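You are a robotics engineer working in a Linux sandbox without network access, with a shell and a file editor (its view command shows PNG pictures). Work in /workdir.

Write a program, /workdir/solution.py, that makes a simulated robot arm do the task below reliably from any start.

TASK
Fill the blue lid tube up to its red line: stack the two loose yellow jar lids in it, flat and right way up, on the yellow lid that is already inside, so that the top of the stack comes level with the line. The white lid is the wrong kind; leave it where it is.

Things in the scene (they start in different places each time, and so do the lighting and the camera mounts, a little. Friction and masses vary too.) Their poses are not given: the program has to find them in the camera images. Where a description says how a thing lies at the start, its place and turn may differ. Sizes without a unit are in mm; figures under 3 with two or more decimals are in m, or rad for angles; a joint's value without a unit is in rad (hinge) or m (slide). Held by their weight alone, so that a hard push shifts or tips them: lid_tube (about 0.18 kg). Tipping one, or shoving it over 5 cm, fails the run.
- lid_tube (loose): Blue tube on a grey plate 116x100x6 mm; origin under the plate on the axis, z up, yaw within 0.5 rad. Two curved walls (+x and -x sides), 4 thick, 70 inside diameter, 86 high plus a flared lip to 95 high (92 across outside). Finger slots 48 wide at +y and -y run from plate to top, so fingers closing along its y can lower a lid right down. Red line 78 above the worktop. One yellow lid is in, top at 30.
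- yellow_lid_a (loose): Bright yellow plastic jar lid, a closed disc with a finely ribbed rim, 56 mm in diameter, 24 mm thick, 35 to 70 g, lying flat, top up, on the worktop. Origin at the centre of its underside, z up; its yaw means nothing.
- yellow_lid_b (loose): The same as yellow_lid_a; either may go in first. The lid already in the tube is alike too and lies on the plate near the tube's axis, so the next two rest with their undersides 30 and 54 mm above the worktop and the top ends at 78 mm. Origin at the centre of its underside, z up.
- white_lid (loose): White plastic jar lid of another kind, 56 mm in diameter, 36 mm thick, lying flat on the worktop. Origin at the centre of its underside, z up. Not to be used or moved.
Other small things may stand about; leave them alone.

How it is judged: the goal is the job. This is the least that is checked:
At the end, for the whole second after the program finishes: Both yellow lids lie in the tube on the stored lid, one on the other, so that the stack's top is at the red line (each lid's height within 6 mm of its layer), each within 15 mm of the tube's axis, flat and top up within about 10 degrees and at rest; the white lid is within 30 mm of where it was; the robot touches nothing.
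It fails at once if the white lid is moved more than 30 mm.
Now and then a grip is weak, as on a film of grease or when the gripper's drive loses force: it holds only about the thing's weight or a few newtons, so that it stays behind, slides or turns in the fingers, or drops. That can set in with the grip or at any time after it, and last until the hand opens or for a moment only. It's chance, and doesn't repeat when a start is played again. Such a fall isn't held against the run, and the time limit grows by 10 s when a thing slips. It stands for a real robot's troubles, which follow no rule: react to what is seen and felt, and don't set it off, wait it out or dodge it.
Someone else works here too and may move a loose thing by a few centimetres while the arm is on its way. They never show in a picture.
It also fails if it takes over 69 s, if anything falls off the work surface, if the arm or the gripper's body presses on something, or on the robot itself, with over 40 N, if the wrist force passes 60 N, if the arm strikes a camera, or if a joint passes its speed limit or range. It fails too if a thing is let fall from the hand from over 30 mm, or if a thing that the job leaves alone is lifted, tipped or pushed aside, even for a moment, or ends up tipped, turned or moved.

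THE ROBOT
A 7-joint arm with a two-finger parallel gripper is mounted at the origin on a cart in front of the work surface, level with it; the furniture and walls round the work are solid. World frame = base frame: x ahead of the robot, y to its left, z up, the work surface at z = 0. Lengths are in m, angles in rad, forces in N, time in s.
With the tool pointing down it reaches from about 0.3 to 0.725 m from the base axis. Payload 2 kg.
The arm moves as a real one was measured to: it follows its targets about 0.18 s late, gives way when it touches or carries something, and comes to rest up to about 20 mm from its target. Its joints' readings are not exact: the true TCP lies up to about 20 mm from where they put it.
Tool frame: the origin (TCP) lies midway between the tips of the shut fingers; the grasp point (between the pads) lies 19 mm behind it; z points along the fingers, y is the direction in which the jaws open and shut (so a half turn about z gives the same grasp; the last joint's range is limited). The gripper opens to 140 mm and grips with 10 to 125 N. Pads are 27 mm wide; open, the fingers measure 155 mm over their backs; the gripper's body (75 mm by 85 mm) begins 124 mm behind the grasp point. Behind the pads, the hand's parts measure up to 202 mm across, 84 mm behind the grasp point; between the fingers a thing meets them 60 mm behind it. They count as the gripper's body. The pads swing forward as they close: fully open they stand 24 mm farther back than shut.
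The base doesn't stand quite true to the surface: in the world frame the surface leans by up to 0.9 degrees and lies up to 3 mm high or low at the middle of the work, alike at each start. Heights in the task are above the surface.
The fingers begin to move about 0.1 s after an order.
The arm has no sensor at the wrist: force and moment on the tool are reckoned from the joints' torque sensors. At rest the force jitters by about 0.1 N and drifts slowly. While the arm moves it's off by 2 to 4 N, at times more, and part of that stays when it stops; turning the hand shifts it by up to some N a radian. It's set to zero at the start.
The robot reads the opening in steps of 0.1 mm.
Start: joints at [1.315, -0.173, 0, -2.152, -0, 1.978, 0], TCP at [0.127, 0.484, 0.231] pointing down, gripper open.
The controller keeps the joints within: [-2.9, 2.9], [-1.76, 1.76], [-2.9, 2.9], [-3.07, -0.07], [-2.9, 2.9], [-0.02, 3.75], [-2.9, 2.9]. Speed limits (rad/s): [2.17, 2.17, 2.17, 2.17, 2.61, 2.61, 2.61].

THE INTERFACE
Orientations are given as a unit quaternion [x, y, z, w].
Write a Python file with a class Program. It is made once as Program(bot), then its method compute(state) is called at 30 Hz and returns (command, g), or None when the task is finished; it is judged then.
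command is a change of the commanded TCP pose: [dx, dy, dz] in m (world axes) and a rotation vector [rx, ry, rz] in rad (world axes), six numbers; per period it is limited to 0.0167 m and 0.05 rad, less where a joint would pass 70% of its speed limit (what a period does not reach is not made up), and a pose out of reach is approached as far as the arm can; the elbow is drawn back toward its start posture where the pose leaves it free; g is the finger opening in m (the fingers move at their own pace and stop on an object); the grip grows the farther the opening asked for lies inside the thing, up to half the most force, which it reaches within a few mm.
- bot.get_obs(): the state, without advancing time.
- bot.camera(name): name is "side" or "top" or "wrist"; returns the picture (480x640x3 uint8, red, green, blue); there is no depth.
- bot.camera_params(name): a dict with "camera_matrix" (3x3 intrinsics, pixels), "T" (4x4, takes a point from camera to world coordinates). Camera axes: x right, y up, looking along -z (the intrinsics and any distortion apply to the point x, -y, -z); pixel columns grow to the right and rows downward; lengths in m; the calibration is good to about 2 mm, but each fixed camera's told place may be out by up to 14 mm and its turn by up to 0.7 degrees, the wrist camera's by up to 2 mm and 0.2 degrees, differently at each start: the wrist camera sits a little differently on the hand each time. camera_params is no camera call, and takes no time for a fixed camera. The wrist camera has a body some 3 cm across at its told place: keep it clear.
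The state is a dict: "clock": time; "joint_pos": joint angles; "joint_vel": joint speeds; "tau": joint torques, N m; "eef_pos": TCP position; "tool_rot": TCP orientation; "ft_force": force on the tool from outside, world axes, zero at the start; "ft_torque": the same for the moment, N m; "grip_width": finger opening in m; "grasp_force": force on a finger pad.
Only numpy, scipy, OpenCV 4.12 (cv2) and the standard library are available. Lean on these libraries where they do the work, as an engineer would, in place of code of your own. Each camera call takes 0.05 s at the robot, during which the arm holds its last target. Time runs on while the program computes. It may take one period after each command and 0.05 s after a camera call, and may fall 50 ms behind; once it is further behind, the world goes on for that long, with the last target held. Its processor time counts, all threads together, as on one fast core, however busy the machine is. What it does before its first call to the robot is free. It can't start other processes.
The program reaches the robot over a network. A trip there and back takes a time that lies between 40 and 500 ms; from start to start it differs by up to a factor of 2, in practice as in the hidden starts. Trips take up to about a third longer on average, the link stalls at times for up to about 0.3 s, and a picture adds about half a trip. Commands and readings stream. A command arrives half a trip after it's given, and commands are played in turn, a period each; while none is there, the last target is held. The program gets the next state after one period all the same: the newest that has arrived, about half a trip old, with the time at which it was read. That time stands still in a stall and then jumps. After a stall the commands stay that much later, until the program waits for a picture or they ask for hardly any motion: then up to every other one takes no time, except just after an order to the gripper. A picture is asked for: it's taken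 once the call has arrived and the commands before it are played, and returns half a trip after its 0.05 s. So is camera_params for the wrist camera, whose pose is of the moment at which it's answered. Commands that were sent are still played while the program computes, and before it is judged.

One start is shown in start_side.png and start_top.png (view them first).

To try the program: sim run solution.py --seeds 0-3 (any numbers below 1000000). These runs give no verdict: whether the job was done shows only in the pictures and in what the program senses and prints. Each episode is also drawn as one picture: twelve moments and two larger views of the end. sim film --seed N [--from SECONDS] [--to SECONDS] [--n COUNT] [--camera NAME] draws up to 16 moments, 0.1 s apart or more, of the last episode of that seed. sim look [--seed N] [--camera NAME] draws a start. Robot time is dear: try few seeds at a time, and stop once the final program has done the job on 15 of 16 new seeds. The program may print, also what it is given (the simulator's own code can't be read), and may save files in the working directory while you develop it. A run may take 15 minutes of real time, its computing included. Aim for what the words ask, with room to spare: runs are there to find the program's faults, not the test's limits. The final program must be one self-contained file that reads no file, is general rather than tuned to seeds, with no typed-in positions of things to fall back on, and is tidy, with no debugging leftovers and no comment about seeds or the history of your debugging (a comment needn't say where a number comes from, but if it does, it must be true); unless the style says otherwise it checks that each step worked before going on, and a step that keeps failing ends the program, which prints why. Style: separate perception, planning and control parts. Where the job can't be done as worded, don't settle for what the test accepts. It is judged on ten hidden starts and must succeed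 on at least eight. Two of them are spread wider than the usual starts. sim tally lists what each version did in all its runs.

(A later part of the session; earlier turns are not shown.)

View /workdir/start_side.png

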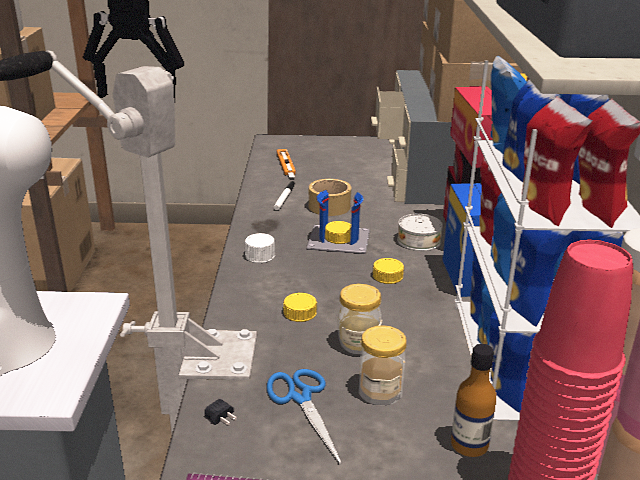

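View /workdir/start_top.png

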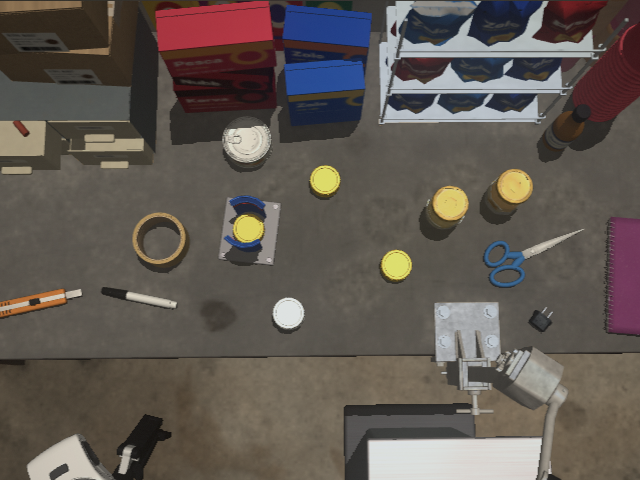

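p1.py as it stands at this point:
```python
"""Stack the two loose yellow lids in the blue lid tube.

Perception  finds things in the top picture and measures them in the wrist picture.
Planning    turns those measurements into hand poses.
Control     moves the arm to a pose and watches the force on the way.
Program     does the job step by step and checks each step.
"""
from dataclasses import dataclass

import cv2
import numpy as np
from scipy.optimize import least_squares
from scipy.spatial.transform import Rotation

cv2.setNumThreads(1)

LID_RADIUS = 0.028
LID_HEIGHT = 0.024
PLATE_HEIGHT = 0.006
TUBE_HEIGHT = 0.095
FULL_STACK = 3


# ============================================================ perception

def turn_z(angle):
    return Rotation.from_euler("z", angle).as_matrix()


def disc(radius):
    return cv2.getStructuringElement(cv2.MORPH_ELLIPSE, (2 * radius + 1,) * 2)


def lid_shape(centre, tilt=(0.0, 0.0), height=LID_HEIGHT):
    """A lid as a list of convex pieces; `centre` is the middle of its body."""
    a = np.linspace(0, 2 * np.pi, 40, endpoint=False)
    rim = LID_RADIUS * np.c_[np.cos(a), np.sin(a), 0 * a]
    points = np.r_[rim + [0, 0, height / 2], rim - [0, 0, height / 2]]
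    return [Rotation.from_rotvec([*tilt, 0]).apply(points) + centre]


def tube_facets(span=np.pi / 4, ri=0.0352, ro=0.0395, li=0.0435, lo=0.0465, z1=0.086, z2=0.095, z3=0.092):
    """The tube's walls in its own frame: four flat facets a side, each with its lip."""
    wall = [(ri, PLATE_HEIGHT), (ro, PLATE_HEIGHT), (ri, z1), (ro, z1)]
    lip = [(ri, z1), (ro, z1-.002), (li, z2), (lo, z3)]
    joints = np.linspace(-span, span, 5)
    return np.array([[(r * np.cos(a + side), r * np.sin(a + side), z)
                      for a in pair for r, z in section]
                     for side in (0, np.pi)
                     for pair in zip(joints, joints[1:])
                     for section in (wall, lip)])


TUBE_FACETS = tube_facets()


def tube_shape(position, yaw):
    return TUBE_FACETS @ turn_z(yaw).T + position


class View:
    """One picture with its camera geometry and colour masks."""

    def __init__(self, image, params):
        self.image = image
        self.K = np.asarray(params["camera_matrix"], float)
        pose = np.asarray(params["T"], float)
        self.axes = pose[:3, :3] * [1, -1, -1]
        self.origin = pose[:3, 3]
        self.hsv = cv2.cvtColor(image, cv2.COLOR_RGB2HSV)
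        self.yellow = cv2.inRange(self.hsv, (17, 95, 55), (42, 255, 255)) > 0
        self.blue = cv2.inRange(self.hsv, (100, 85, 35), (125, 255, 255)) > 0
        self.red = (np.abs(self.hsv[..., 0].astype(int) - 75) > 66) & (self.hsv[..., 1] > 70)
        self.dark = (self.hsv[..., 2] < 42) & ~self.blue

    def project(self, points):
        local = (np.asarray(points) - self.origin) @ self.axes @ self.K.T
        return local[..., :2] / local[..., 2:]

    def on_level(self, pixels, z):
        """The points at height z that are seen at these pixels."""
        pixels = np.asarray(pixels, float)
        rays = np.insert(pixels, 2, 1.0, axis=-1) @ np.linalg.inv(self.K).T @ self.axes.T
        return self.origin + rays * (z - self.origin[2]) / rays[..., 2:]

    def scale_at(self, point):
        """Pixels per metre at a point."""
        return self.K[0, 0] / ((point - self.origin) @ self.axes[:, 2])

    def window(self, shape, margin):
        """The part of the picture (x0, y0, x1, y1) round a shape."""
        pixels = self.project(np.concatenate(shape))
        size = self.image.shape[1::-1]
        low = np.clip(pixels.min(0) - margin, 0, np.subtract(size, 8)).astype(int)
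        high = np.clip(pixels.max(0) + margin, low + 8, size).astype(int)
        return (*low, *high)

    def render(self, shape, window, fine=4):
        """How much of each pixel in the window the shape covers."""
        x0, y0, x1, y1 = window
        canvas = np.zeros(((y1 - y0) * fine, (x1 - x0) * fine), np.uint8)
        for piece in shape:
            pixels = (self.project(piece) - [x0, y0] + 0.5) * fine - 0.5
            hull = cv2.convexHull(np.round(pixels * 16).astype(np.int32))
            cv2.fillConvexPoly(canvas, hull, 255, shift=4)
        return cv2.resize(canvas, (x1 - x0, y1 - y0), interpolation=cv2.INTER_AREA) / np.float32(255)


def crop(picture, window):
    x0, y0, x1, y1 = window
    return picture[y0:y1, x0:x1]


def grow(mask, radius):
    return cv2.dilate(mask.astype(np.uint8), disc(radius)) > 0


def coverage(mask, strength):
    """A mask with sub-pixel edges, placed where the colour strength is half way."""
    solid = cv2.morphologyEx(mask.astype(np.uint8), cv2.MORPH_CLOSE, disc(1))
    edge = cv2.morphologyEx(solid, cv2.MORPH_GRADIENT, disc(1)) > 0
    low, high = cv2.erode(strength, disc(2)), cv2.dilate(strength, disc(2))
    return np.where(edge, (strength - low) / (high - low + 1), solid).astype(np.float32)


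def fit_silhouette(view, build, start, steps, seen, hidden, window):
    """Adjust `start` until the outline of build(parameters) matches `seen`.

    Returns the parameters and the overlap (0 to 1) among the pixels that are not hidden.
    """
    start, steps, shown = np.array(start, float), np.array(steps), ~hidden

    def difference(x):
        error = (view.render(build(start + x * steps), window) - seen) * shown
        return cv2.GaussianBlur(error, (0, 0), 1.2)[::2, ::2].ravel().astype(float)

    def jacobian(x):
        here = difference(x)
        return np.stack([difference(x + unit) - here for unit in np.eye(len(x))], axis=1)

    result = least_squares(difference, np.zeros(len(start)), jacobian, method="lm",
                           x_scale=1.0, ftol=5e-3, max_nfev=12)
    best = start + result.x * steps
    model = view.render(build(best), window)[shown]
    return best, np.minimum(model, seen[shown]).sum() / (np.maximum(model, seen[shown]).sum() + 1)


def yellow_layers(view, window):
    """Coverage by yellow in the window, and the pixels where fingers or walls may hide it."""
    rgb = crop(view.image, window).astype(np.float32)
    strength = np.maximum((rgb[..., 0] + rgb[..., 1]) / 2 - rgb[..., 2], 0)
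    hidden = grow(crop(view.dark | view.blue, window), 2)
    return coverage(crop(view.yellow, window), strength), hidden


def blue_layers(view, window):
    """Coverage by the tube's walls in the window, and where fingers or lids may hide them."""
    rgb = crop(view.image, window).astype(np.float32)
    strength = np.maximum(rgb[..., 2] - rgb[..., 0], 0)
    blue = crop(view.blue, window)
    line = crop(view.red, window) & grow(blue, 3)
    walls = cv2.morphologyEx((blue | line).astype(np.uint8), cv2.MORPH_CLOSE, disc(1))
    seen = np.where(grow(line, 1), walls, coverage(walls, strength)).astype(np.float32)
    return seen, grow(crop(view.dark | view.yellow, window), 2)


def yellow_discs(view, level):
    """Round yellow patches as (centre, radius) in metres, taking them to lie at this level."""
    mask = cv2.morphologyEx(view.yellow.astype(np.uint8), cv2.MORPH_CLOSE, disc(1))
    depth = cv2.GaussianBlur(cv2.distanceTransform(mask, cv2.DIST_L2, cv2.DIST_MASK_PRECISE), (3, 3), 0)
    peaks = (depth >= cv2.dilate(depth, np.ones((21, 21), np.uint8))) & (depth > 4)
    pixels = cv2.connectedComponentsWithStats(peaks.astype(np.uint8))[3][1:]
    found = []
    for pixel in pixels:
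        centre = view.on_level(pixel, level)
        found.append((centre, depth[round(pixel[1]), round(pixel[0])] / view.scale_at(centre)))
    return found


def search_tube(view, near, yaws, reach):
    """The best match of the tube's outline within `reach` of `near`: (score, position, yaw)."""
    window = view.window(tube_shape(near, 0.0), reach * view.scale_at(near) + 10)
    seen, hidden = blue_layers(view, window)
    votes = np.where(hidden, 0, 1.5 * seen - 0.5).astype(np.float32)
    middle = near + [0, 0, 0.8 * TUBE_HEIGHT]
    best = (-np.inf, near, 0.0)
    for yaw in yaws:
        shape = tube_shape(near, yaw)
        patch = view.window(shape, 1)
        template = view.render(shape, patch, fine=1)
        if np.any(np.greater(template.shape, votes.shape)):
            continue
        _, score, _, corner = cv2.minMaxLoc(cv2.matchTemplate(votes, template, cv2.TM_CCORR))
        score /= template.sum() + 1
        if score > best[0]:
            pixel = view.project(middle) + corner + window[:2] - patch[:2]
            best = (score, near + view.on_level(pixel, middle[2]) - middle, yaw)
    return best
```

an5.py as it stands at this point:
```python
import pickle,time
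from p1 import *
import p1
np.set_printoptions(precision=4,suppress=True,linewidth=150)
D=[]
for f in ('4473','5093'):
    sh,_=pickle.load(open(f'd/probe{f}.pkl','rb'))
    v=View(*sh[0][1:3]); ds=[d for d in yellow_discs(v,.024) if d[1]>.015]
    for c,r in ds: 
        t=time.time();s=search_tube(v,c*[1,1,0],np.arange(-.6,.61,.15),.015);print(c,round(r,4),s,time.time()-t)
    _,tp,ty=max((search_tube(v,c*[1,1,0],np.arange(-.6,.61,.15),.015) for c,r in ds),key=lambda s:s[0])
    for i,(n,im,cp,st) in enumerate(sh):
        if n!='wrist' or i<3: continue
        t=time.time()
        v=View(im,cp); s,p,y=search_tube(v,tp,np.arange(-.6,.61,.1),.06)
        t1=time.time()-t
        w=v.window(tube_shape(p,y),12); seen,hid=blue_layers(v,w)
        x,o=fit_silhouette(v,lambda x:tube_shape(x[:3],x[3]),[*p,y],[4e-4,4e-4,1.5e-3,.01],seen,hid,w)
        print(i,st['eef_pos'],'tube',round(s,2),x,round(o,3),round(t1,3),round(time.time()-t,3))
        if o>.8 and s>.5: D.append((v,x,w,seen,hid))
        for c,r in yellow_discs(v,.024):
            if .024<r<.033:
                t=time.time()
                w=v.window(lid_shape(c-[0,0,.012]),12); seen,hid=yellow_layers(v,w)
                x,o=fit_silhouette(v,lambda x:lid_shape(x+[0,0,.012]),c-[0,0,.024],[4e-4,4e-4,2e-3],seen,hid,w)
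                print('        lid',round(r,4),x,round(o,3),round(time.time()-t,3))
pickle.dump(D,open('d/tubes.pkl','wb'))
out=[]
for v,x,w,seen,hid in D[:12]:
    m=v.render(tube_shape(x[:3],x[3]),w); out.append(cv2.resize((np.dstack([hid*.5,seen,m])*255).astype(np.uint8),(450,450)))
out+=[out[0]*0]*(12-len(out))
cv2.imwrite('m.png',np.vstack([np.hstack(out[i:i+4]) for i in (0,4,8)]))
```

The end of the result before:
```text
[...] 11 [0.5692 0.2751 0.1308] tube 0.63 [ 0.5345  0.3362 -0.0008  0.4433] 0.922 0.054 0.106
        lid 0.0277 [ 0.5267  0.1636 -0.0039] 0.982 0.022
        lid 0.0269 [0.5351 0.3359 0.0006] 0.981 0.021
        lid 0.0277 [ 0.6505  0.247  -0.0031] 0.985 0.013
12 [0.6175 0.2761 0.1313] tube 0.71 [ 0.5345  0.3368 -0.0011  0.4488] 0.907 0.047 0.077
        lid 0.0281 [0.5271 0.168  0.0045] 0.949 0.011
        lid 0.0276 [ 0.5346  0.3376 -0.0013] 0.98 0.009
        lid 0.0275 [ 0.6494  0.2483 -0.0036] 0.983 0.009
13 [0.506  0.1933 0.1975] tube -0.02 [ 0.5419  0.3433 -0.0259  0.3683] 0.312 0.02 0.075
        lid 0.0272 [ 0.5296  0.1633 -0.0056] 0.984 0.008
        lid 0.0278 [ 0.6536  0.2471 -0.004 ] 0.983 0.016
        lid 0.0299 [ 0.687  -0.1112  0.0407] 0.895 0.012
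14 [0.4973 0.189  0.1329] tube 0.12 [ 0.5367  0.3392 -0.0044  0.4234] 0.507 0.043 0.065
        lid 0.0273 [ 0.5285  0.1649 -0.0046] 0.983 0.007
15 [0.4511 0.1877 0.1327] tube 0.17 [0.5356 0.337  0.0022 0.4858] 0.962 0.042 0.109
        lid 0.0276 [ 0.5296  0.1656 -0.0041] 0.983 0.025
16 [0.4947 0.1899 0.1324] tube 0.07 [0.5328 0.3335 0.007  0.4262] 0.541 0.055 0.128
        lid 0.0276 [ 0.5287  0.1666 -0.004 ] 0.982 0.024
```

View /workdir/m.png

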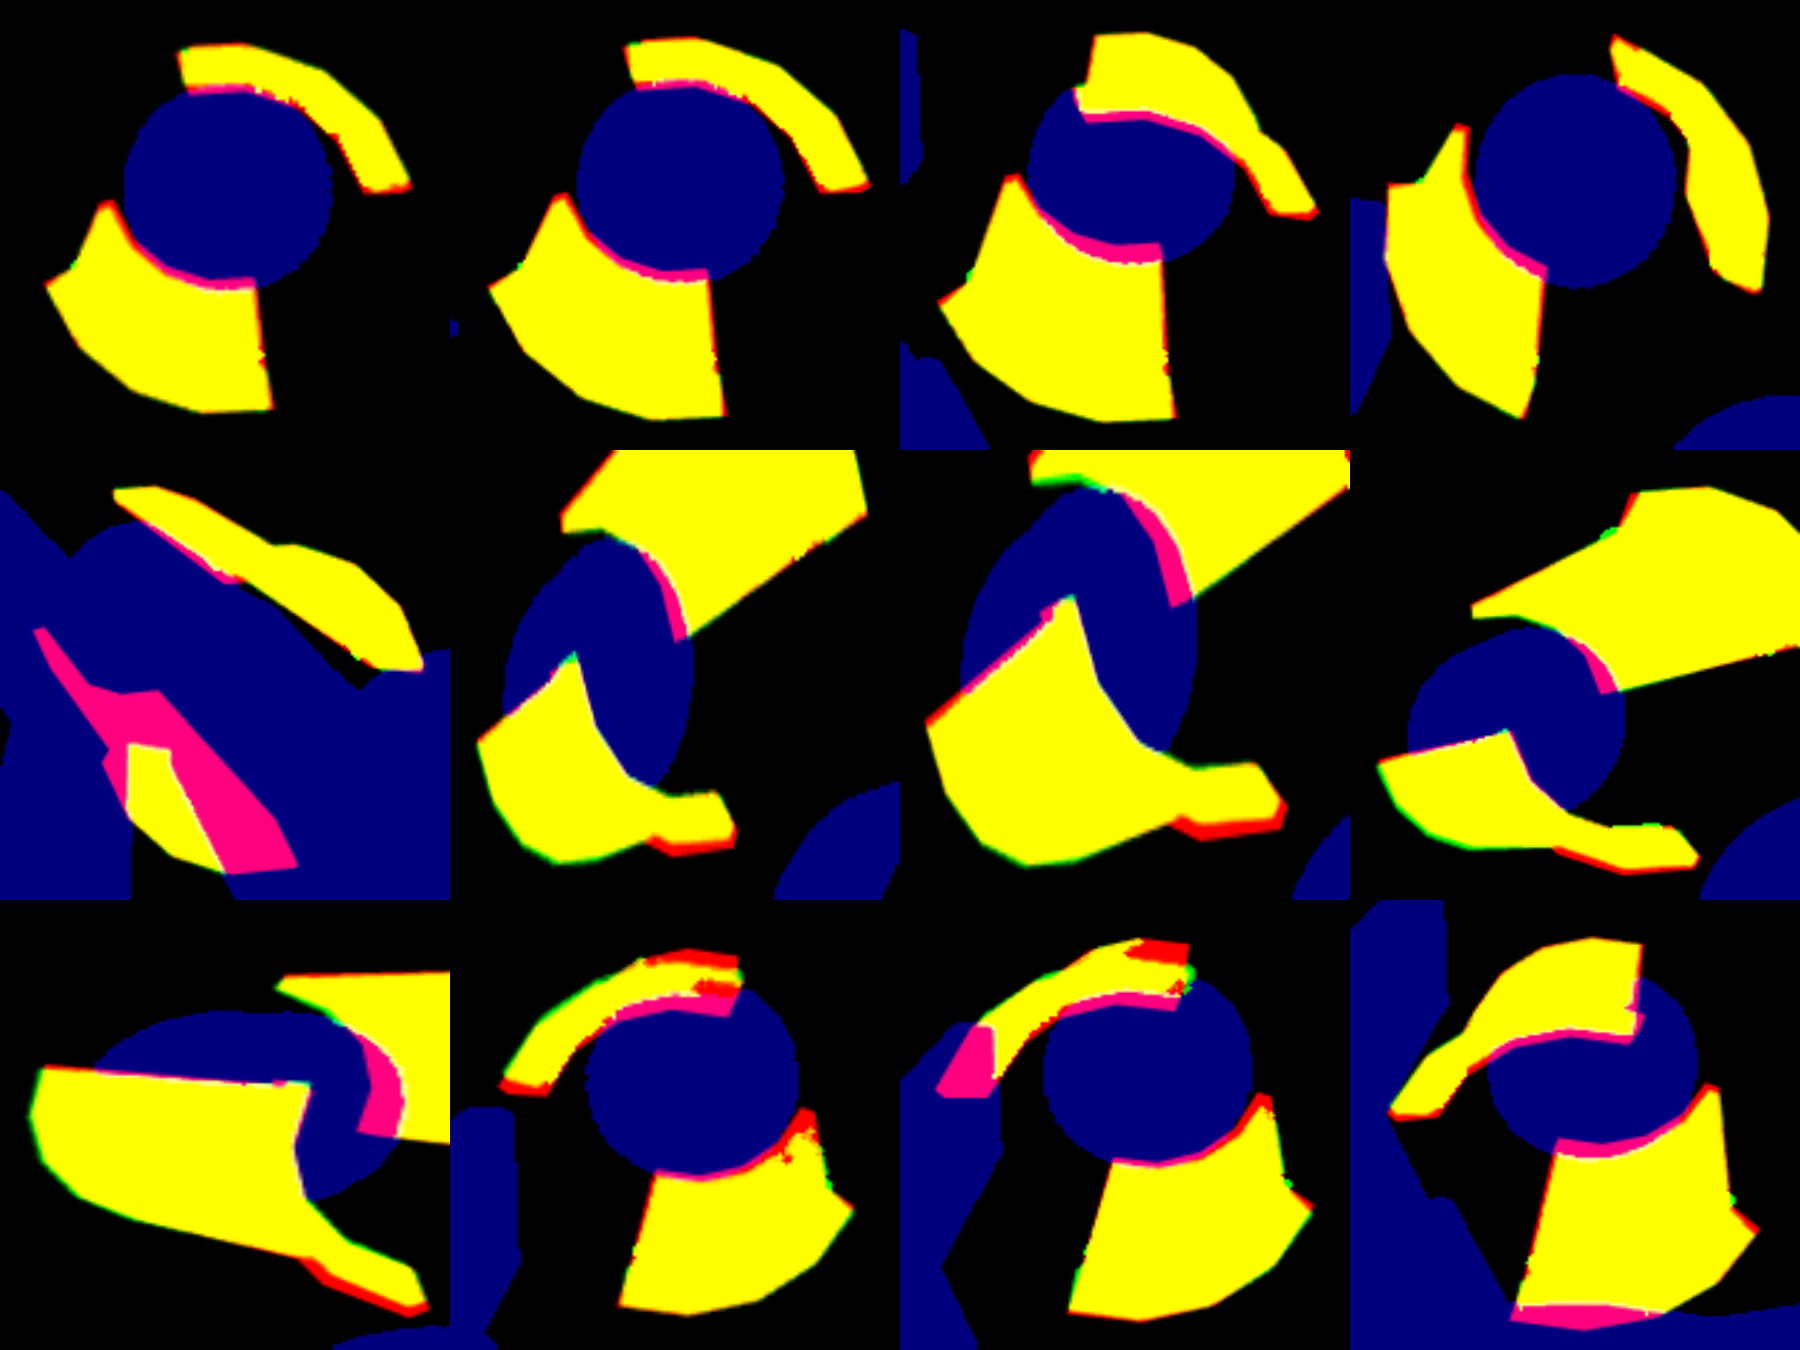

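```bash
cd /workdir; python3 - <<'E'
s=open('p1.py').read()
s=s.replace("(100, 85, 35), (125, 255, 255)","(98, 50, 45), (128, 255, 255)")
open('p1.py','w').write(s)
E
cat > an6.py <<'E'
import pickle,time
from p1 import *
import p1
np.set_printoptions(precision=4,suppress=True,linewidth=150)
D=pickle.load(open('d/tubes.pkl','rb'))
out=[]
for v,x,w,seen,hid in D[:20]:
    h=v.hsv
    print('finger V',np.percentile(h[440:,200:440,2],[50,99]),np.percentile(np.r_[h[275:300,222:236,2],h[275:300,414:428,2]],[50,99]),'dark frac', np.percentile(h[:230,:,2],1))
    m=v.render(tube_shape(x[:3],x[3]),w)>.99; m=cv2.erode(m.astype(np.uint8),disc(3))>0
    px=crop(h,w)[m&~hid]; print('   wall',np.percentile(px,5,axis=0),np.percentile(px,95,axis=0))
g0=np.array([np.pi/4,.0352,.0395,.0435,.0465,.086,.095,.092]); st=np.array([.01,3e-4,3e-4,3e-4,3e-4,1e-3,1e-3,1e-3])
D=[(v,x,w,*blue_layers(v,w)) for v,x,w,_,_ in D]
for it in range(6):
    p1.TUBE_FACETS=tube_facets(*g0); D2=[];O=[]
    for v,x,w,seen,hid in D:
        x,o=fit_silhouette(v,lambda x:tube_shape(x[:3],x[3]),x,[4e-4,4e-4,1.5e-3,.01],seen,hid,w); D2.append((v,x,w,seen,hid));O.append(o)
    D=D2
    def res(g):
        p1.TUBE_FACETS=tube_facets(*g)
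        return np.concatenate([cv2.GaussianBlur((v.render(tube_shape(x[:3],x[3]),w)-seen)*~hid,(0,0),1).ravel() for v,x,w,seen,hid in D])
    idx=[0,1,2,3,4,7]
    r=res(g0);J=np.stack([(res(g0+np.eye(8)[k]*st)-res(g0-np.eye(8)[k]*st))/2 for k in idx],1)
    g0[idx]-=np.linalg.lstsq(J,r,rcond=None)[0]*st[idx]; print(g0,np.mean(O),np.min(O))
for d,o in zip(D,O): print(d[1],round(o,3))
E
python3 an6.py
```

```text
finger V [18. 22.] [18. 22.] dark frac 56.0
   wall [108. 150.  96.] [162. 194. 183.]
finger V [19. 22.] [19. 22.] dark frac 58.0
   wall [108. 171.  98.] [127. 193. 189.]
finger V [18. 22.] [19. 22.] dark frac 57.0
   wall [108. 181.  98.] [112. 194. 187.]
finger V [19. 23.] [19. 23.] dark frac 64.0
   wall [108.  145.5  97. ] [162. 192. 186.]
finger V [18. 22.] [18. 22.] dark frac 57.0
   wall [108. 148.  94.] [149. 193. 188.]
finger V [20. 24.] [21. 24.] dark frac 68.0
   wall [108. 175. 100.] [112. 191. 195.]
finger V [20. 24.] [20. 24.] dark frac 67.0
   wall [108. 175.  98.] [112.  192.5 194. ]
finger V [19. 23.] [19. 23.] dark frac 65.0
   wall [108. 176.  95.] [117. 194. 189.]
finger V [19. 23.] [20. 23.] dark frac 65.0
   wall [108. 174.  97.] [112. 193. 184.]
finger V [17. 20.] [31.5 48. ] dark frac 67.0
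   wall [108.  85.  94.] [131. 178. 183.]
finger V [18. 22.] [35. 47.] dark frac 68.0
   wall [108.  91.  98.] [115. 184. 195.]
finger V [18. 22.] [32. 45.] dark frac 70.0
   wall [108. 134.  97.] [113. 186. 206.]
finger V [19. 22.] [30. 38.] dark frac 70.0
   wall [108. 124. 100.] [113. 184. 211.]
finger V [18. 22.] [44.5 68. ] dark frac 81.0
   wall [110.   92.4  91. ] [167. 144. 130.]
finger V [17. 21.] [37. 56.] dark frac 77.0
   wall [109. 100.  88.] [158.35 153.   127.  ]
finger V [17. 22.] [31.5 42. ] dark frac 65.0
   wall [110. 104.  91.] [133. 148. 123.]
finger V [15. 20.] [28. 37.] dark frac 68.0
   wall [109. 104.  82.] [158.6 154.  114. ]
[0.7732 0.0356 0.0396 0.0428 0.0462 0.086  0.095  0.0925] 0.93074095 0.86222327
[0.7683 0.0357 0.0396 0.0422 0.0461 0.086  0.095  0.0926] 0.9373521 0.8672689
[0.7668 0.0357 0.0396 0.0418 0.046  0.086  0.095  0.0926] 0.93801415 0.8686024
[0.7664 0.0357 0.0396 0.0416 0.046  0.086  0.095  0.0926] 0.93792546 0.8677485
[0.7658 0.0357 0.0396 0.0414 0.046  0.086  0.095  0.0925] 0.9379598 0.8695819
[0.7655 0.0357 0.0396 0.0412 0.046  0.086  0.095  0.0924] 0.9379354 0.8707092
[ 0.4551  0.3916  0.0015 -0.4948] 0.95
[ 0.4533  0.3925  0.0023 -0.4922] 0.958
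[ 0.4538  0.3931  0.0036 -0.4957] 0.968
[ 0.4525  0.393   0.0034 -0.486 ] 0.949
[ 0.4545  0.3938  0.0015 -0.4835] 0.961
[ 0.4548  0.389  -0.0021 -0.4849] 0.954
[ 0.4541  0.3875  0.0023 -0.4866] 0.942
[ 0.4531  0.3902 -0.0016 -0.4915] 0.949
[ 0.4533  0.3892  0.0005 -0.4862] 0.937
[ 0.538   0.336  -0.0025  0.4352] 0.871
[0.536  0.3362 0.0007 0.4567] 0.908
[0.5354 0.3379 0.0029 0.4308] 0.964
[0.5359 0.3384 0.0008 0.4345] 0.952
[ 0.5353  0.3355 -0.0011  0.4375] 0.91
[ 0.5337  0.3361 -0.0007  0.439 ] 0.921
[0.5344 0.3358 0.001  0.4465] 0.928
[ 0.5345  0.3368 -0.0004  0.4472] 0.921
```

```bash
cd /workdir; python3 - <<'E'
s=open('p1.py').read()
s=s.replace("(98, 50, 45), (128, 255, 255)","(98, 50, 45), (141, 255, 255)")
a=s.index("def tube_facets"); b=s.index("TUBE_FACETS =")
s=s[:a]+'''def tube_facets():
    """The tube's walls in its own frame: four flat facets a side, each with its lip."""
    wall = [(0.0357, PLATE_HEIGHT), (0.0396, PLATE_HEIGHT), (0.0357, 0.086), (0.0396, 0.086)]
    lip = [(0.0357, 0.086), (0.0396, 0.084), (0.0413, TUBE_HEIGHT), (0.046, 0.0925)]
    joints = np.linspace(-0.766, 0.766, 5)
    return np.array([[(r * np.cos(a + side), r * np.sin(a + side), z)
                      for a in pair for r, z in section]
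                     for side in (0, np.pi)
                     for pair in zip(joints, joints[1:])
                     for section in (wall, lip)])


'''+s[b:]
s=s.replace('''def lid_shape(centre, tilt=(0.0, 0.0), height=LID_HEIGHT):
    """A lid as a list of convex pieces; `centre` is the middle of its body."""''','''def lid_shape(centre, tilt=(0.0, 0.0, 0.0), height=LID_HEIGHT):
    """A lid as a list of convex pieces, from the middle of its body and a rotation vector."""''').replace("from_rotvec([*tilt, 0])","from_rotvec(tilt)")
s=s.replace('''class View:
    """One picture with its camera geometry and colour masks."""

    def __init__(self, image, params):''','''def pad_setback(opening):
    """How far the fingertips stand behind the TCP; they swing on links 0.1 m long."""
    return 0.1 * (1 - np.sqrt(1 - (opening / 0.2 - 0.05) ** 2))


def finger_shape(tcp, axes, opening):
    return [tcp + np.array([(x, side * (opening / 2 + y), z - pad_setback(opening))
                            for x in (-0.0135, 0.0135) for y in (0, 0.008) for z in (0, -0.065)]) @ axes.T
            for side in (-1, 1)]


class View:
    """One picture with its camera geometry and colour masks."""

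    def __init__(self, image, params, fingers=()):''')
s=s.replace('''        self.dark = (self.hsv[..., 2] < 42) & ~self.blue
''','''        self.hand = (self.hsv[..., 2] < 42) & ~self.blue
        if fingers:
            pads = self.render(fingers, (0, 0, *image.shape[1::-1]), fine=1)
            self.hand |= grow(pads > 0, 3) & ~self.blue & (self.hsv[..., 2] < 110)
''').replace("view.dark","view.hand")
open('p1.py','w').write(s)
E
cat > p2.py <<'E'


@dataclass
class Tube:
    position: np.ndarray    # under the plate, on the axis
    yaw: float

    def distance(self, point):
        return np.linalg.norm((point - self.position)[:2])


def survey_scene(view):
    """The tube and the loose yellow lids in the top picture, best match first."""
    discs = [(centre * [1, 1, 0], radius) for centre, radius in yellow_discs(view, LID_HEIGHT)
             if 0.012 < radius < 0.04 and np.linalg.norm(centre[:2]) < 0.8]
    matches = [search_tube(view, centre, np.arange(-0.75, 0.76, 0.125), 0.015) for centre, _ in discs]
    score, position, yaw = max(matches, key=lambda match: match[0], default=(0, None, None))
    if score < 0.3:
        return None, []
    tube = Tube(position, yaw)
    lids = sorted(((abs(radius - 0.027), centre) for centre, radius in discs
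                   if tube.distance(centre) > 0.04), key=lambda lid: lid[0])
    return tube, [centre for misfit, centre in lids if misfit < 0.0035]


def measure_tube(view, guess, reach, keep_height=False):
    """The tube's pose in a wrist picture, or None if it isn't seen within `reach` of the guess."""
    position, yaw = guess.position, guess.yaw
    if reach:
        _, position, yaw = search_tube(view, position, yaw + np.arange(-0.45, 0.46, 0.09), reach)
    window = view.window(tube_shape(position, yaw), 14)
    seen, hidden = blue_layers(view, window)
    free = 3 if keep_height else 4

    def pose(x):
        return np.array([x[0], x[1], position[2] if keep_height else x[3]]), x[2]

    best, overlap = fit_silhouette(view, lambda x: tube_shape(*pose(x)),
                                   [*position[:2], yaw, position[2]][:free],
                                   [0.0004, 0.0004, 0.01, 0.0015][:free], seen, hidden, window)
    trace("tube", best, overlap, seen[~hidden].sum())
    return Tube(*pose(best)) if overlap > 0.75 and seen[~hidden].sum() > 350 else None


def fit_flat_lid(view, top):
    """Refine the middle of the top face of a flat lid: (that point, overlap)."""
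    down = np.array([0, 0, -LID_HEIGHT / 2])
    window = view.window(lid_shape(top + down), 10)
    return fit_silhouette(view, lambda x: lid_shape(x + down), top, [0.0004, 0.0004, 0.002],
                          *yellow_layers(view, window), window)


def measure_loose_lid(view, near, tube, reach):
    """The middle of the underside of the loose lid closest to `near`, or None."""
    discs = [centre for centre, radius in yellow_discs(view, near[2] + LID_HEIGHT)
             if 0.02 < radius < 0.033 and tube.distance(centre) > 0.045
             and np.linalg.norm((centre - near)[:2]) < reach]
    for centre in sorted(discs, key=lambda centre: np.linalg.norm(centre - near)):
        top, overlap = fit_flat_lid(view, centre)
        trace("lid", top, overlap)
        if overlap > 0.92 and abs(top[2] - centre[2]) < 0.02:
            return top - [0, 0, LID_HEIGHT]
    return None


def measure_stack(view, tube):
    """The middle of the top of the stack, in the tube's frame, and how well a flat stack fits."""
    def stack(x):
        height = max(x[2] - PLATE_HEIGHT, LID_HEIGHT / 2)
        return lid_shape(tube.position + x - [0, 0, height / 2], height=height)

    window = view.window(stack(np.array([0, 0, TUBE_HEIGHT])), 12)
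    top, overlap = fit_silhouette(view, stack, [0, 0, PLATE_HEIGHT + 2 * LID_HEIGHT],
                                  [0.0004, 0.0004, 0.002], *yellow_layers(view, window), window)
    trace("stack", top, overlap)
    return top, overlap


@dataclass
class Grip:
    offset: np.ndarray      # the middle of the lid in the tool frame
    tilt: float             # its turn about the closing direction

    def depth(self):
        """How far the lid's lowest point lies beyond the TCP."""
        return self.offset[2] + LID_HEIGHT / 2 * np.cos(self.tilt) + LID_RADIUS * abs(np.sin(self.tilt))


def measure_grip(view, tcp, axes, guess):
    """How the lid sits between the fingers, or None if it isn't seen there."""
    def shape(x):
        turn = Rotation.from_matrix(axes) * Rotation.from_rotvec([0, x[3], 0])
        return lid_shape(tcp + axes @ x[:3], turn.as_rotvec())

    start = [*guess.offset, guess.tilt]
    window = view.window(shape(np.array(start)), 14)
    seen, hidden = yellow_layers(view, window)
    best, overlap = fit_silhouette(view, shape, start, [0.0003, 0.0003, 0.001, 0.03], seen, hidden, window)
    trace("grip", best, overlap)
    return Grip(best[:3], best[3]) if overlap > 0.85 else None


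def find_clutter(view, lid):
    """Points on the worktop round the lid where something else is seen."""
    steps = np.arange(-0.12, 0.121, 0.003)
    around = np.stack([*np.meshgrid(steps, steps), np.zeros((len(steps),) * 2)], axis=-1).reshape(-1, 3)
    around = around[np.linalg.norm(around, axis=1) > LID_RADIUS + 0.009] + lid
    column, row = np.clip(view.project(around), 0, np.subtract(view.image.shape[1::-1], 1)).astype(int).T
    shown = ~grow(view.hand, 3)[row, column]
    colours = cv2.blur(view.image, (3, 3))[row, column][shown].astype(float)
    brightness = colours.mean(axis=1)
    tint = colours / (brightness[:, None] + 1)
    plain = np.linalg.norm(tint - np.median(tint, axis=0), axis=1) < 0.16
    plain &= brightness < 1.3 * np.percentile(brightness[plain], 70)
    return around[shown][~plain]


# ============================================================== planning

TRAVEL_HEIGHT = 0.135       # TCP above the worktop; a held lid then clears the tube
PREGRASP_HEIGHT = 0.045
GRASP_HEIGHT = 0.003
LOOK_OPENING = 0.12
GRASP_OPENING = 0.084
RELEASE_OPENING = 0.078
SQUEEZE_OPENING = 0.04


def above(point, height):
    return point + [0, 0, height]


def stack_top(count):
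    return PLATE_HEIGHT + count * LID_HEIGHT


def choose_grasp_yaw(lid, clutter, tube):
    """The hand's yaw that keeps the fingers clearest of other things, near the tube's if it can."""
    walls = tube_shape(tube.position, tube.yaw).reshape(-1, 3)
    points = np.r_[clutter, walls] - lid

    def cost(yaw):
        across, along = np.abs(points @ turn_z(yaw))[:, :2].T
        gap = np.hypot(np.maximum(across - 0.018, 0), np.maximum(along - 0.072, 0))
        return np.exp(-gap / 0.007).sum() + 2 * abs(yaw - tube.yaw)

    return min(np.arange(-1.55, 1.56, 0.05), key=cost)


def tcp_over_tube(tube, grip):
    """Where the TCP must be, at worktop level, for the held lid to be on the tube's axis."""
    return tube.position - hand_down(tube.yaw).apply(grip.offset * [1, 1, 0])


def hand_down(yaw):
    return Rotation.from_euler("xz", [np.pi, yaw])


# =============================================================== control

RATE = 30


class Arm:
    """Follows smooth paths and trims away the offset at which the arm comes to rest.

    Its moves are generators that yield one (command, opening) per period.
    """
    LAG = 18            # periods for the readings to catch up with a command
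    TRIM_GAIN = 1.8     # per second

    def __init__(self, state):
        self.state = state
        self.target, self.turn = self.position, self.orientation
        self.trim = np.zeros(3)
        self.sent, self.sent_turn = self.target, self.turn
        self.recent = deque([self.target], self.LAG)
        self.opening = state["grip_width"]
        self.clock = state["clock"]

    @property
    def position(self):
        return np.array(self.state["eef_pos"])

    @property
    def orientation(self):
        return Rotation.from_quat(self.state["tool_rot"])

    @property
    def force(self):
        return np.array(self.state["ft_force"])

    @property
    def width(self):
        return self.state["grip_width"]

    def step(self, trim_axes=(1, 1, 1)):
        """One period's command. An axis is trimmed only while its target stands still."""
        self.recent.append(self.target)
        if self.state["clock"] > self.clock:
            self.clock = self.state["clock"]
            still = np.ptp(self.recent, axis=0) < 0.001
            error = np.clip(self.target - self.position, -0.01, 0.01)
            self.trim = np.clip(self.trim + self.TRIM_GAIN / RATE * error * still * trim_axes, -0.025, 0.025)
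        shift = self.target + self.trim - self.sent
        shift *= min(1, 0.014 / (np.linalg.norm(shift) + 1e-9))
        command = np.r_[shift, (self.turn * self.sent_turn.inv()).as_rotvec()]
        self.sent, self.sent_turn = self.sent + shift, self.turn
        return command, self.opening

    def move(self, position, turn=None, speed=0.3, stop=None):
        """Go straight to a pose, at up to `speed`. False if `stop()` cut the move short."""
        start, start_turn = self.target, self.turn
        spin = ((start_turn if turn is None else turn) * start_turn.inv()).as_rotvec()
        distance = np.linalg.norm(position - start)
        duration = max(np.pi / 2 * distance / speed, np.pi / 2 * np.linalg.norm(spin) / 1.2,
                       2.2 * np.sqrt(distance), 0.1)
        for phase in np.linspace(0, np.pi, int(duration * RATE) + 2)[1:]:
            if stop and stop():
                return False
            share = (1 - np.cos(phase)) / 2
            self.target = start + share * (position - start)
            self.turn = Rotation.from_rotvec(share * spin) * start_turn
            yield self.step()
        return True

    def settle(self, tolerance=np.inf, timeout=2.0, stop=None, trim_axes=(1, 1, 1)):
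        """Wait until the arm rests within `tolerance` of its target. False if `stop()` came first."""
        track = deque(maxlen=5)
        for period in range(int(timeout * RATE)):
            if stop and stop():
                return False
            if self.state["clock"] > self.clock:
                track.append(self.position)
                error = np.linalg.norm((self.target - self.position) * trim_axes)
                if period >= 10 and len(track) == 5 and np.ptp(track, axis=0).max() < 0.001 and error < min(tolerance, 0.015):
                    break
            yield self.step(trim_axes)
        return True

    def halt(self):
        """Take back the part of the path that the arm has not yet followed."""
        self.target = self.position

    def set_fingers(self, opening, timeout=2.0):
        """Open or close, and wait until the fingers have arrived or hold something."""
        self.opening = opening
        track = deque(maxlen=4)
        start = self.width
        for _ in range(int(timeout * RATE)):
            if self.state["clock"] > self.clock:
                track.append(self.width)
            stopped = len(track) == 4 and np.ptp(track) < 0.0004 and abs(self.width - start) > 0.003
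            if stopped or abs(self.width - opening) < 0.003:
                break
            yield self.step((0, 0, 0))

    def pressing(self, limit):
        """A test for a push on the hand of `limit` beyond the present force."""
        rest = self.force
        return lambda: self.force[2] - rest[2] > limit or np.linalg.norm(self.force - rest) > 2 * limit


# =============================================================== the job

class Setback(Exception):
    """A step didn't work out; the job looks again and retries."""


class Program:
    MAX_SETBACKS = 8

    def __init__(self, bot):
        self.bot = bot
        self.arm = None
        self.job = self.fill_tube()
        self.tube = None
        self.lids = []                  # where loose lids are expected
        self.stacked = 0

    def compute(self, state):
        if self.arm is None:
            self.arm = Arm(state)
        self.arm.state = state
        return next(self.job, None)

    def report(self, text):
        print(f"{self.arm.state['clock']:5.1f} s  {text}")

    def fill_tube(self):
        self.home = self.arm.target, self.arm.turn
        yield from self.survey()
        yield from self.inspect_tube()
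        for _ in range(self.MAX_SETBACKS):
            if self.stacked >= FULL_STACK:
                self.report("done: the stack is at the red line")
                return
            try:
                grip = yield from self.pick()
                yield from self.place(grip)
            except Setback as setback:
                self.report(str(setback))
                return
            yield from self.inspect_tube()

    def wrist_view(self):
        image = self.bot.camera("wrist")
        arm = self.arm
        arm.state = self.bot.get_obs()
        params = self.bot.camera_params("wrist")
        view = View(image, params, finger_shape(arm.position, arm.orientation.as_matrix(), arm.width))
        return view

    def survey(self):
        self.tube, self.lids = survey_scene(View(self.bot.camera("top"), self.bot.camera_params("top")))
        trace(self.tube, self.lids)
        self.arm.opening = LOOK_OPENING
        yield from self.arm.move(above(self.tube.position, TRAVEL_HEIGHT + 0.02), hand_down(self.tube.yaw), 0.35)
        yield from self.arm.settle()
        tube = measure_tube(self.wrist_view(), self.tube, 0.08)
        self.lids = [lid + tube.position - self.tube.position for lid in self.lids]
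        self.tube = tube

    def inspect_tube(self):
        arm = self.arm
        arm.opening = LOOK_OPENING
        yield from arm.move(above(self.tube.position, TRAVEL_HEIGHT), hand_down(self.tube.yaw))
        yield from arm.settle()
        view = self.wrist_view()
        self.tube = measure_tube(view, self.tube, 0.06)
        top, overlap = measure_stack(view, self.tube)
        self.stacked = round((top[2] - PLATE_HEIGHT) / LID_HEIGHT)
        self.report(f"{self.stacked} in the tube")

    def pick(self):
        arm = self.arm
        lid = self.lids.pop(0)
        yield from arm.move(above(lid, TRAVEL_HEIGHT), hand_down(self.tube.yaw))
        yield from arm.settle()
        view = self.wrist_view()
        lid = measure_loose_lid(view, lid, self.tube, 0.1)
        yaw = choose_grasp_yaw(lid, find_clutter(view, lid), self.tube)
        trace("yaw", yaw)
        arm.opening = GRASP_OPENING
        yield from arm.move(above(lid, TRAVEL_HEIGHT - 0.02), hand_down(yaw))
        yield from arm.move(above(lid, PREGRASP_HEIGHT), speed=0.15)
        yield from arm.settle(0.003)
        lid = measure_loose_lid(self.wrist_view(), lid, self.tube, 0.1)
        stop = arm.pressing(8)
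        yield from arm.move(above(lid, GRASP_HEIGHT), speed=0.08, stop=stop)
        yield from arm.settle(0.002, 1.0, stop)
        TOUCH
        yield from arm.set_fingers(SQUEEZE_OPENING)
        trace("closed", arm.width, arm.state["grasp_force"], arm.position - lid)
        grip = Grip(np.array([0, 0, arm.position[2] - lid[2] - LID_HEIGHT / 2]), 0.0)
        grip = measure_grip(self.wrist_view(), arm.position, arm.orientation.as_matrix(), grip)
        yield from arm.move(above(lid, TRAVEL_HEIGHT), speed=0.2)
        yield from arm.settle()
        grip = measure_grip(self.wrist_view(), arm.position, arm.orientation.as_matrix(), grip)
        if grip is None:
            raise Setback("lost")
        return grip

    def place(self, grip):
        arm = self.arm
        ahead = turn_z(self.tube.yaw) @ [0.03, 0, 0]
        yield from arm.move(above(self.tube.position + ahead, TRAVEL_HEIGHT), hand_down(self.tube.yaw))
        yield from arm.settle()
        view = self.wrist_view()
        self.tube = measure_tube(view, self.tube, 0.06, True)
        measure_grip(view, arm.position, arm.orientation.as_matrix(), grip)
        spot = tcp_over_tube(self.tube, grip)
        yield from arm.move(above(spot, TUBE_HEIGHT + 0.012 + grip.depth()), hand_down(self.tube.yaw))
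        yield from arm.settle(0.002)
        view = self.wrist_view()
        measure_tube(view, self.tube, 0.06, True)
        measure_grip(view, arm.position, arm.orientation.as_matrix(), grip)
        stop = arm.pressing(6)
        rest = stack_top(self.stacked) + grip.depth()
        yield from arm.move(above(spot, rest + 0.006), speed=0.07, stop=stop)
        yield from arm.settle(0.002, 1.0, stop)
        self.wrist_view()
        ok = yield from arm.move(above(spot, rest - 0.015), speed=0.012, stop=stop)
        trace("contact", ok, arm.position - above(spot, rest), arm.force)
        arm.halt()
        yield from arm.set_fingers(RELEASE_OPENING)
        yield from arm.move(above(spot, TRAVEL_HEIGHT), speed=0.2)
E
cat > dev.py <<'E'


import pickle, os
np.set_printoptions(precision=4, suppress=True, linewidth=160)
def trace(*a): print('      ', *[round(float(x),4) if isinstance(x,(float,np.floating)) else x for x in a])
_P = Program
class Program(_P):
    def __init__(s, bot):
        s.log=[]; s.shots=[]; s.tag=None
        super().__init__(bot)
    def wrist_view(s):
        v=super().wrist_view(); T=np.eye(4); T[:3,:3]=v.axes*[1,-1,-1]; T[:3,3]=v.origin
        s.shots.append((v.image,dict(camera_matrix=v.K,T=T),s.arm.state)); print('   shot',len(s.shots)-1,'t=%.1f'%s.arm.state['clock'],s.arm.position,s.arm.width)
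        return v
    def save(s):
        n=len(os.listdir('d')); pickle.dump((s.shots,s.log),open('d/run%d.pkl'%n,'wb')); print('saved',n)
    def compute(s, st):
        try: r=super().compute(st)
        except Exception:
            import traceback; print(traceback.format_exc()); r=None
        s.log.append((st,s.arm.target,s.arm.trim,s.arm.opening))
        if r is None: s.save()
        return r
E
sed -i 's/^from dataclasses/from collections import deque\nfrom dataclasses/' p1.py
python3 - <<'E'
s=open('p1.py').read()+open('p2.py').read()+open('dev.py').read()
s=s.replace("        TOUCH\n","""        if self.stacked == 1:
            yield from arm.move(above(lid, -0.025), speed=0.012, stop=arm.pressing(5))
            trace("touch: tip above est. table", arm.position[2] + pad_setback(arm.width) - lid[2], arm.force)
            arm.halt()
            yield from arm.move(above(lid, GRASP_HEIGHT + .003), speed=0.08)
            yield from arm.settle(0.002, 1.0)
""")
open('t.py','w').write(s)
E
sim run t.py --seeds 2-3
```

```text
seed 2: ran (47.18 s, 0.53 s of it while the program computed)
  peaks (forces smoothed over 0.04 s; joint_speed as a share of its limit): {'wrist_N': 8.52, 'joint_speed': 0.32}; upsets: ['yellow_lid_a was moved 19 mm at 1.7 s']
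  printed:
           Tube(position=array([0.5895, 0.2626, 0.    ]), yaw=np.float64(-0.5)) [array([0.5979, 0.1299, 0.    ]), array([0.4515, 0.344 , 0.    ])]
       shot 0 t=3.7 [0.5909 0.2656 0.1524] 0.12006
           tube [ 0.5943  0.2517 -0.422  -0.001 ] 0.9561 4525.3535
       shot 1 t=4.8 [0.5906 0.2524 0.1372] 0.12006
           tube [ 0.5929  0.2532 -0.4211  0.0001] 0.963 4964.4526
           stack [0.0025 0.0002 0.0239] 0.9856
      4.8 s  1 in the tube
       shot 2 t=6.5 [0.6038 0.1207 0.1338] 0.12006
           lid [0.6029 0.1149 0.0155] 0.9783
           yaw -0.7
       shot 3 t=8.4 [0.6004 0.1153 0.0361] 0.08404199999999999
           lid [0.6013 0.1182 0.0187] 0.9809
           touch: tip above est. table 0.0101 [-3.3414 -3.0749  5.3265]
           closed 0.0527 63.5452 [0.0042 0.0036 0.0076]
       shot 4 t=13.2 [0.6055 0.1211 0.0023] 0.052716
           grip [ 0.0002 -0.001  -0.0021 -0.1629] 0.9902
       shot 5 t=14.8 [0.597  0.1173 0.128 ] 0.052716
           grip [ 0.0004 -0.001  -0.0017 -0.1659] 0.99
       shot 6 t=16.3 [0.6143 0.2411 0.1336] 0.052716
           tube [ 0.5939  0.2521 -0.4213] 0.9289 1718.3101
           grip [-0.0026 -0.0005 -0.0076 -0.0699] 0.8842
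       shot 7 t=18.9 [0.5918 0.2502 0.1212] 0.052716
           tube [ 0.5932  0.253  -0.4186] 0.9488 1633.665
           grip [-0.0038 -0.0012 -0.0092 -0.0804] 0.9265
       shot 8 t=21.8 [0.5932 0.2511 0.0531] 0.052716
           contact False [ 0.0001  0.     -0.0108] [-2.3738 -1.4525  5.8693]
       shot 9 t=25.8 [0.5968 0.2536 0.1327] 0.12006
           tube [ 0.5927  0.2527 -0.4234 -0.0006] 0.9685 4722.793
           stack [-0.0001 -0.0009  0.0508] 0.9742
     25.8 s  2 in the tube
       shot 10 t=27.6 [0.4498 0.3322 0.135 ] 0.12006
           lid [0.478  0.3272 0.0187] 0.9815
           yaw -0.4
       shot 11 t=30.1 [0.4788 0.3267 0.0417] 0.08404199999999999
           lid [0.4739 0.3296 0.0197] 0.9811
           closed 0.0529 63.2846 [0.0083 0.0094 0.0083]
       shot 12 t=31.8 [0.4822 0.3389 0.0041] 0.052854
           grip [-0.0028 -0.001  -0.0022 -0.1625] 0.9889
       shot 13 t=33.6 [0.4704 0.3266 0.1263] 0.052854
           grip [-0.0028 -0.0012 -0.0018 -0.1592] 0.9886
       shot 14 t=35.5 [0.6143 0.2358 0.1342] 0.052854
           tube [ 0.5936  0.2529 -0.4183] 0.9261 1736.6434
           grip [-0.0062 -0.001  -0.0086 -0.0997] 0.8743
       shot 15 t=38.3 [0.5936 0.2507 0.1209] 0.052854
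           tube [ 0.5938  0.2531 -0.4181] 0.9142 1781.3875
           grip [-0.0064 -0.0009 -0.0069 -0.0754] 0.9454
       shot 16 t=40.7 [0.5953 0.2507 0.077 ] 0.052854
           contact True [ 0.0006  0.0003 -0.01  ] [-2.726  -2.2484  3.0568]
       shot 17 t=45.6 [0.6012 0.2569 0.1336] 0.12006
           tube [ 0.5932  0.2528 -0.4243  0.0003] 0.9711 4083.5315
           stack [ 0.0007 -0.0006  0.0727] 0.9801
     45.6 s  3 in the tube
     45.6 s  done: the stack is at the red line
    saved 3
seed 3: stopped at 13.08 s: the arm or the gripper's body pressed on something with over 40 N (gripper body/arm wrist3 on blue_bag_display_c26) (13.08 s)
  peaks (forces smoothed over 0.04 s; joint_speed as a share of its limit): {'wrist_N': 43.84, 'joint_speed': 0.2}; upsets: ['yellow_lid_a was moved 25 mm at 1.6 s']
  printed:
           Tube(position=array([0.4803, 0.3462, 0.    ]), yaw=np.float64(0.125)) [array([0.6496, 0.1593, 0.    ]), array([0.5146, 0.1815, 0.    ])]
       shot 0 t=2.9 [0.4771 0.3432 0.1539] 0.12006
           tube [0.4961 0.3556 0.0664 0.0029] 0.9424 4773.9028
       shot 1 t=4.2 [0.4936 0.3536 0.1375] 0.12006
           tube [0.4938 0.3545 0.0706 0.0046] 0.945 5060.0474
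           stack [ 0.0004 -0.      0.0233] 0.9833
      4.2 s  1 in the tube
       shot 2 t=6.6 [0.6629 0.1797 0.1367] 0.12006
           lid [0.6657 0.1593 0.0203] 0.9806
           yaw 0.05
       shot 3 t=10.1 [0.6561 0.1833 0.0429] 0.08404199999999999
           lid [0.6651 0.1591 0.0215] 0.9847
           touch: tip above est. table 0.0319 [-23.8536  17.4768  10.5005]
seed 2 drawn, picture: /workdir/pics/film_5_2.png
seed 3 drawn, picture: /workdir/pics/film_5_3.png
2 run
```

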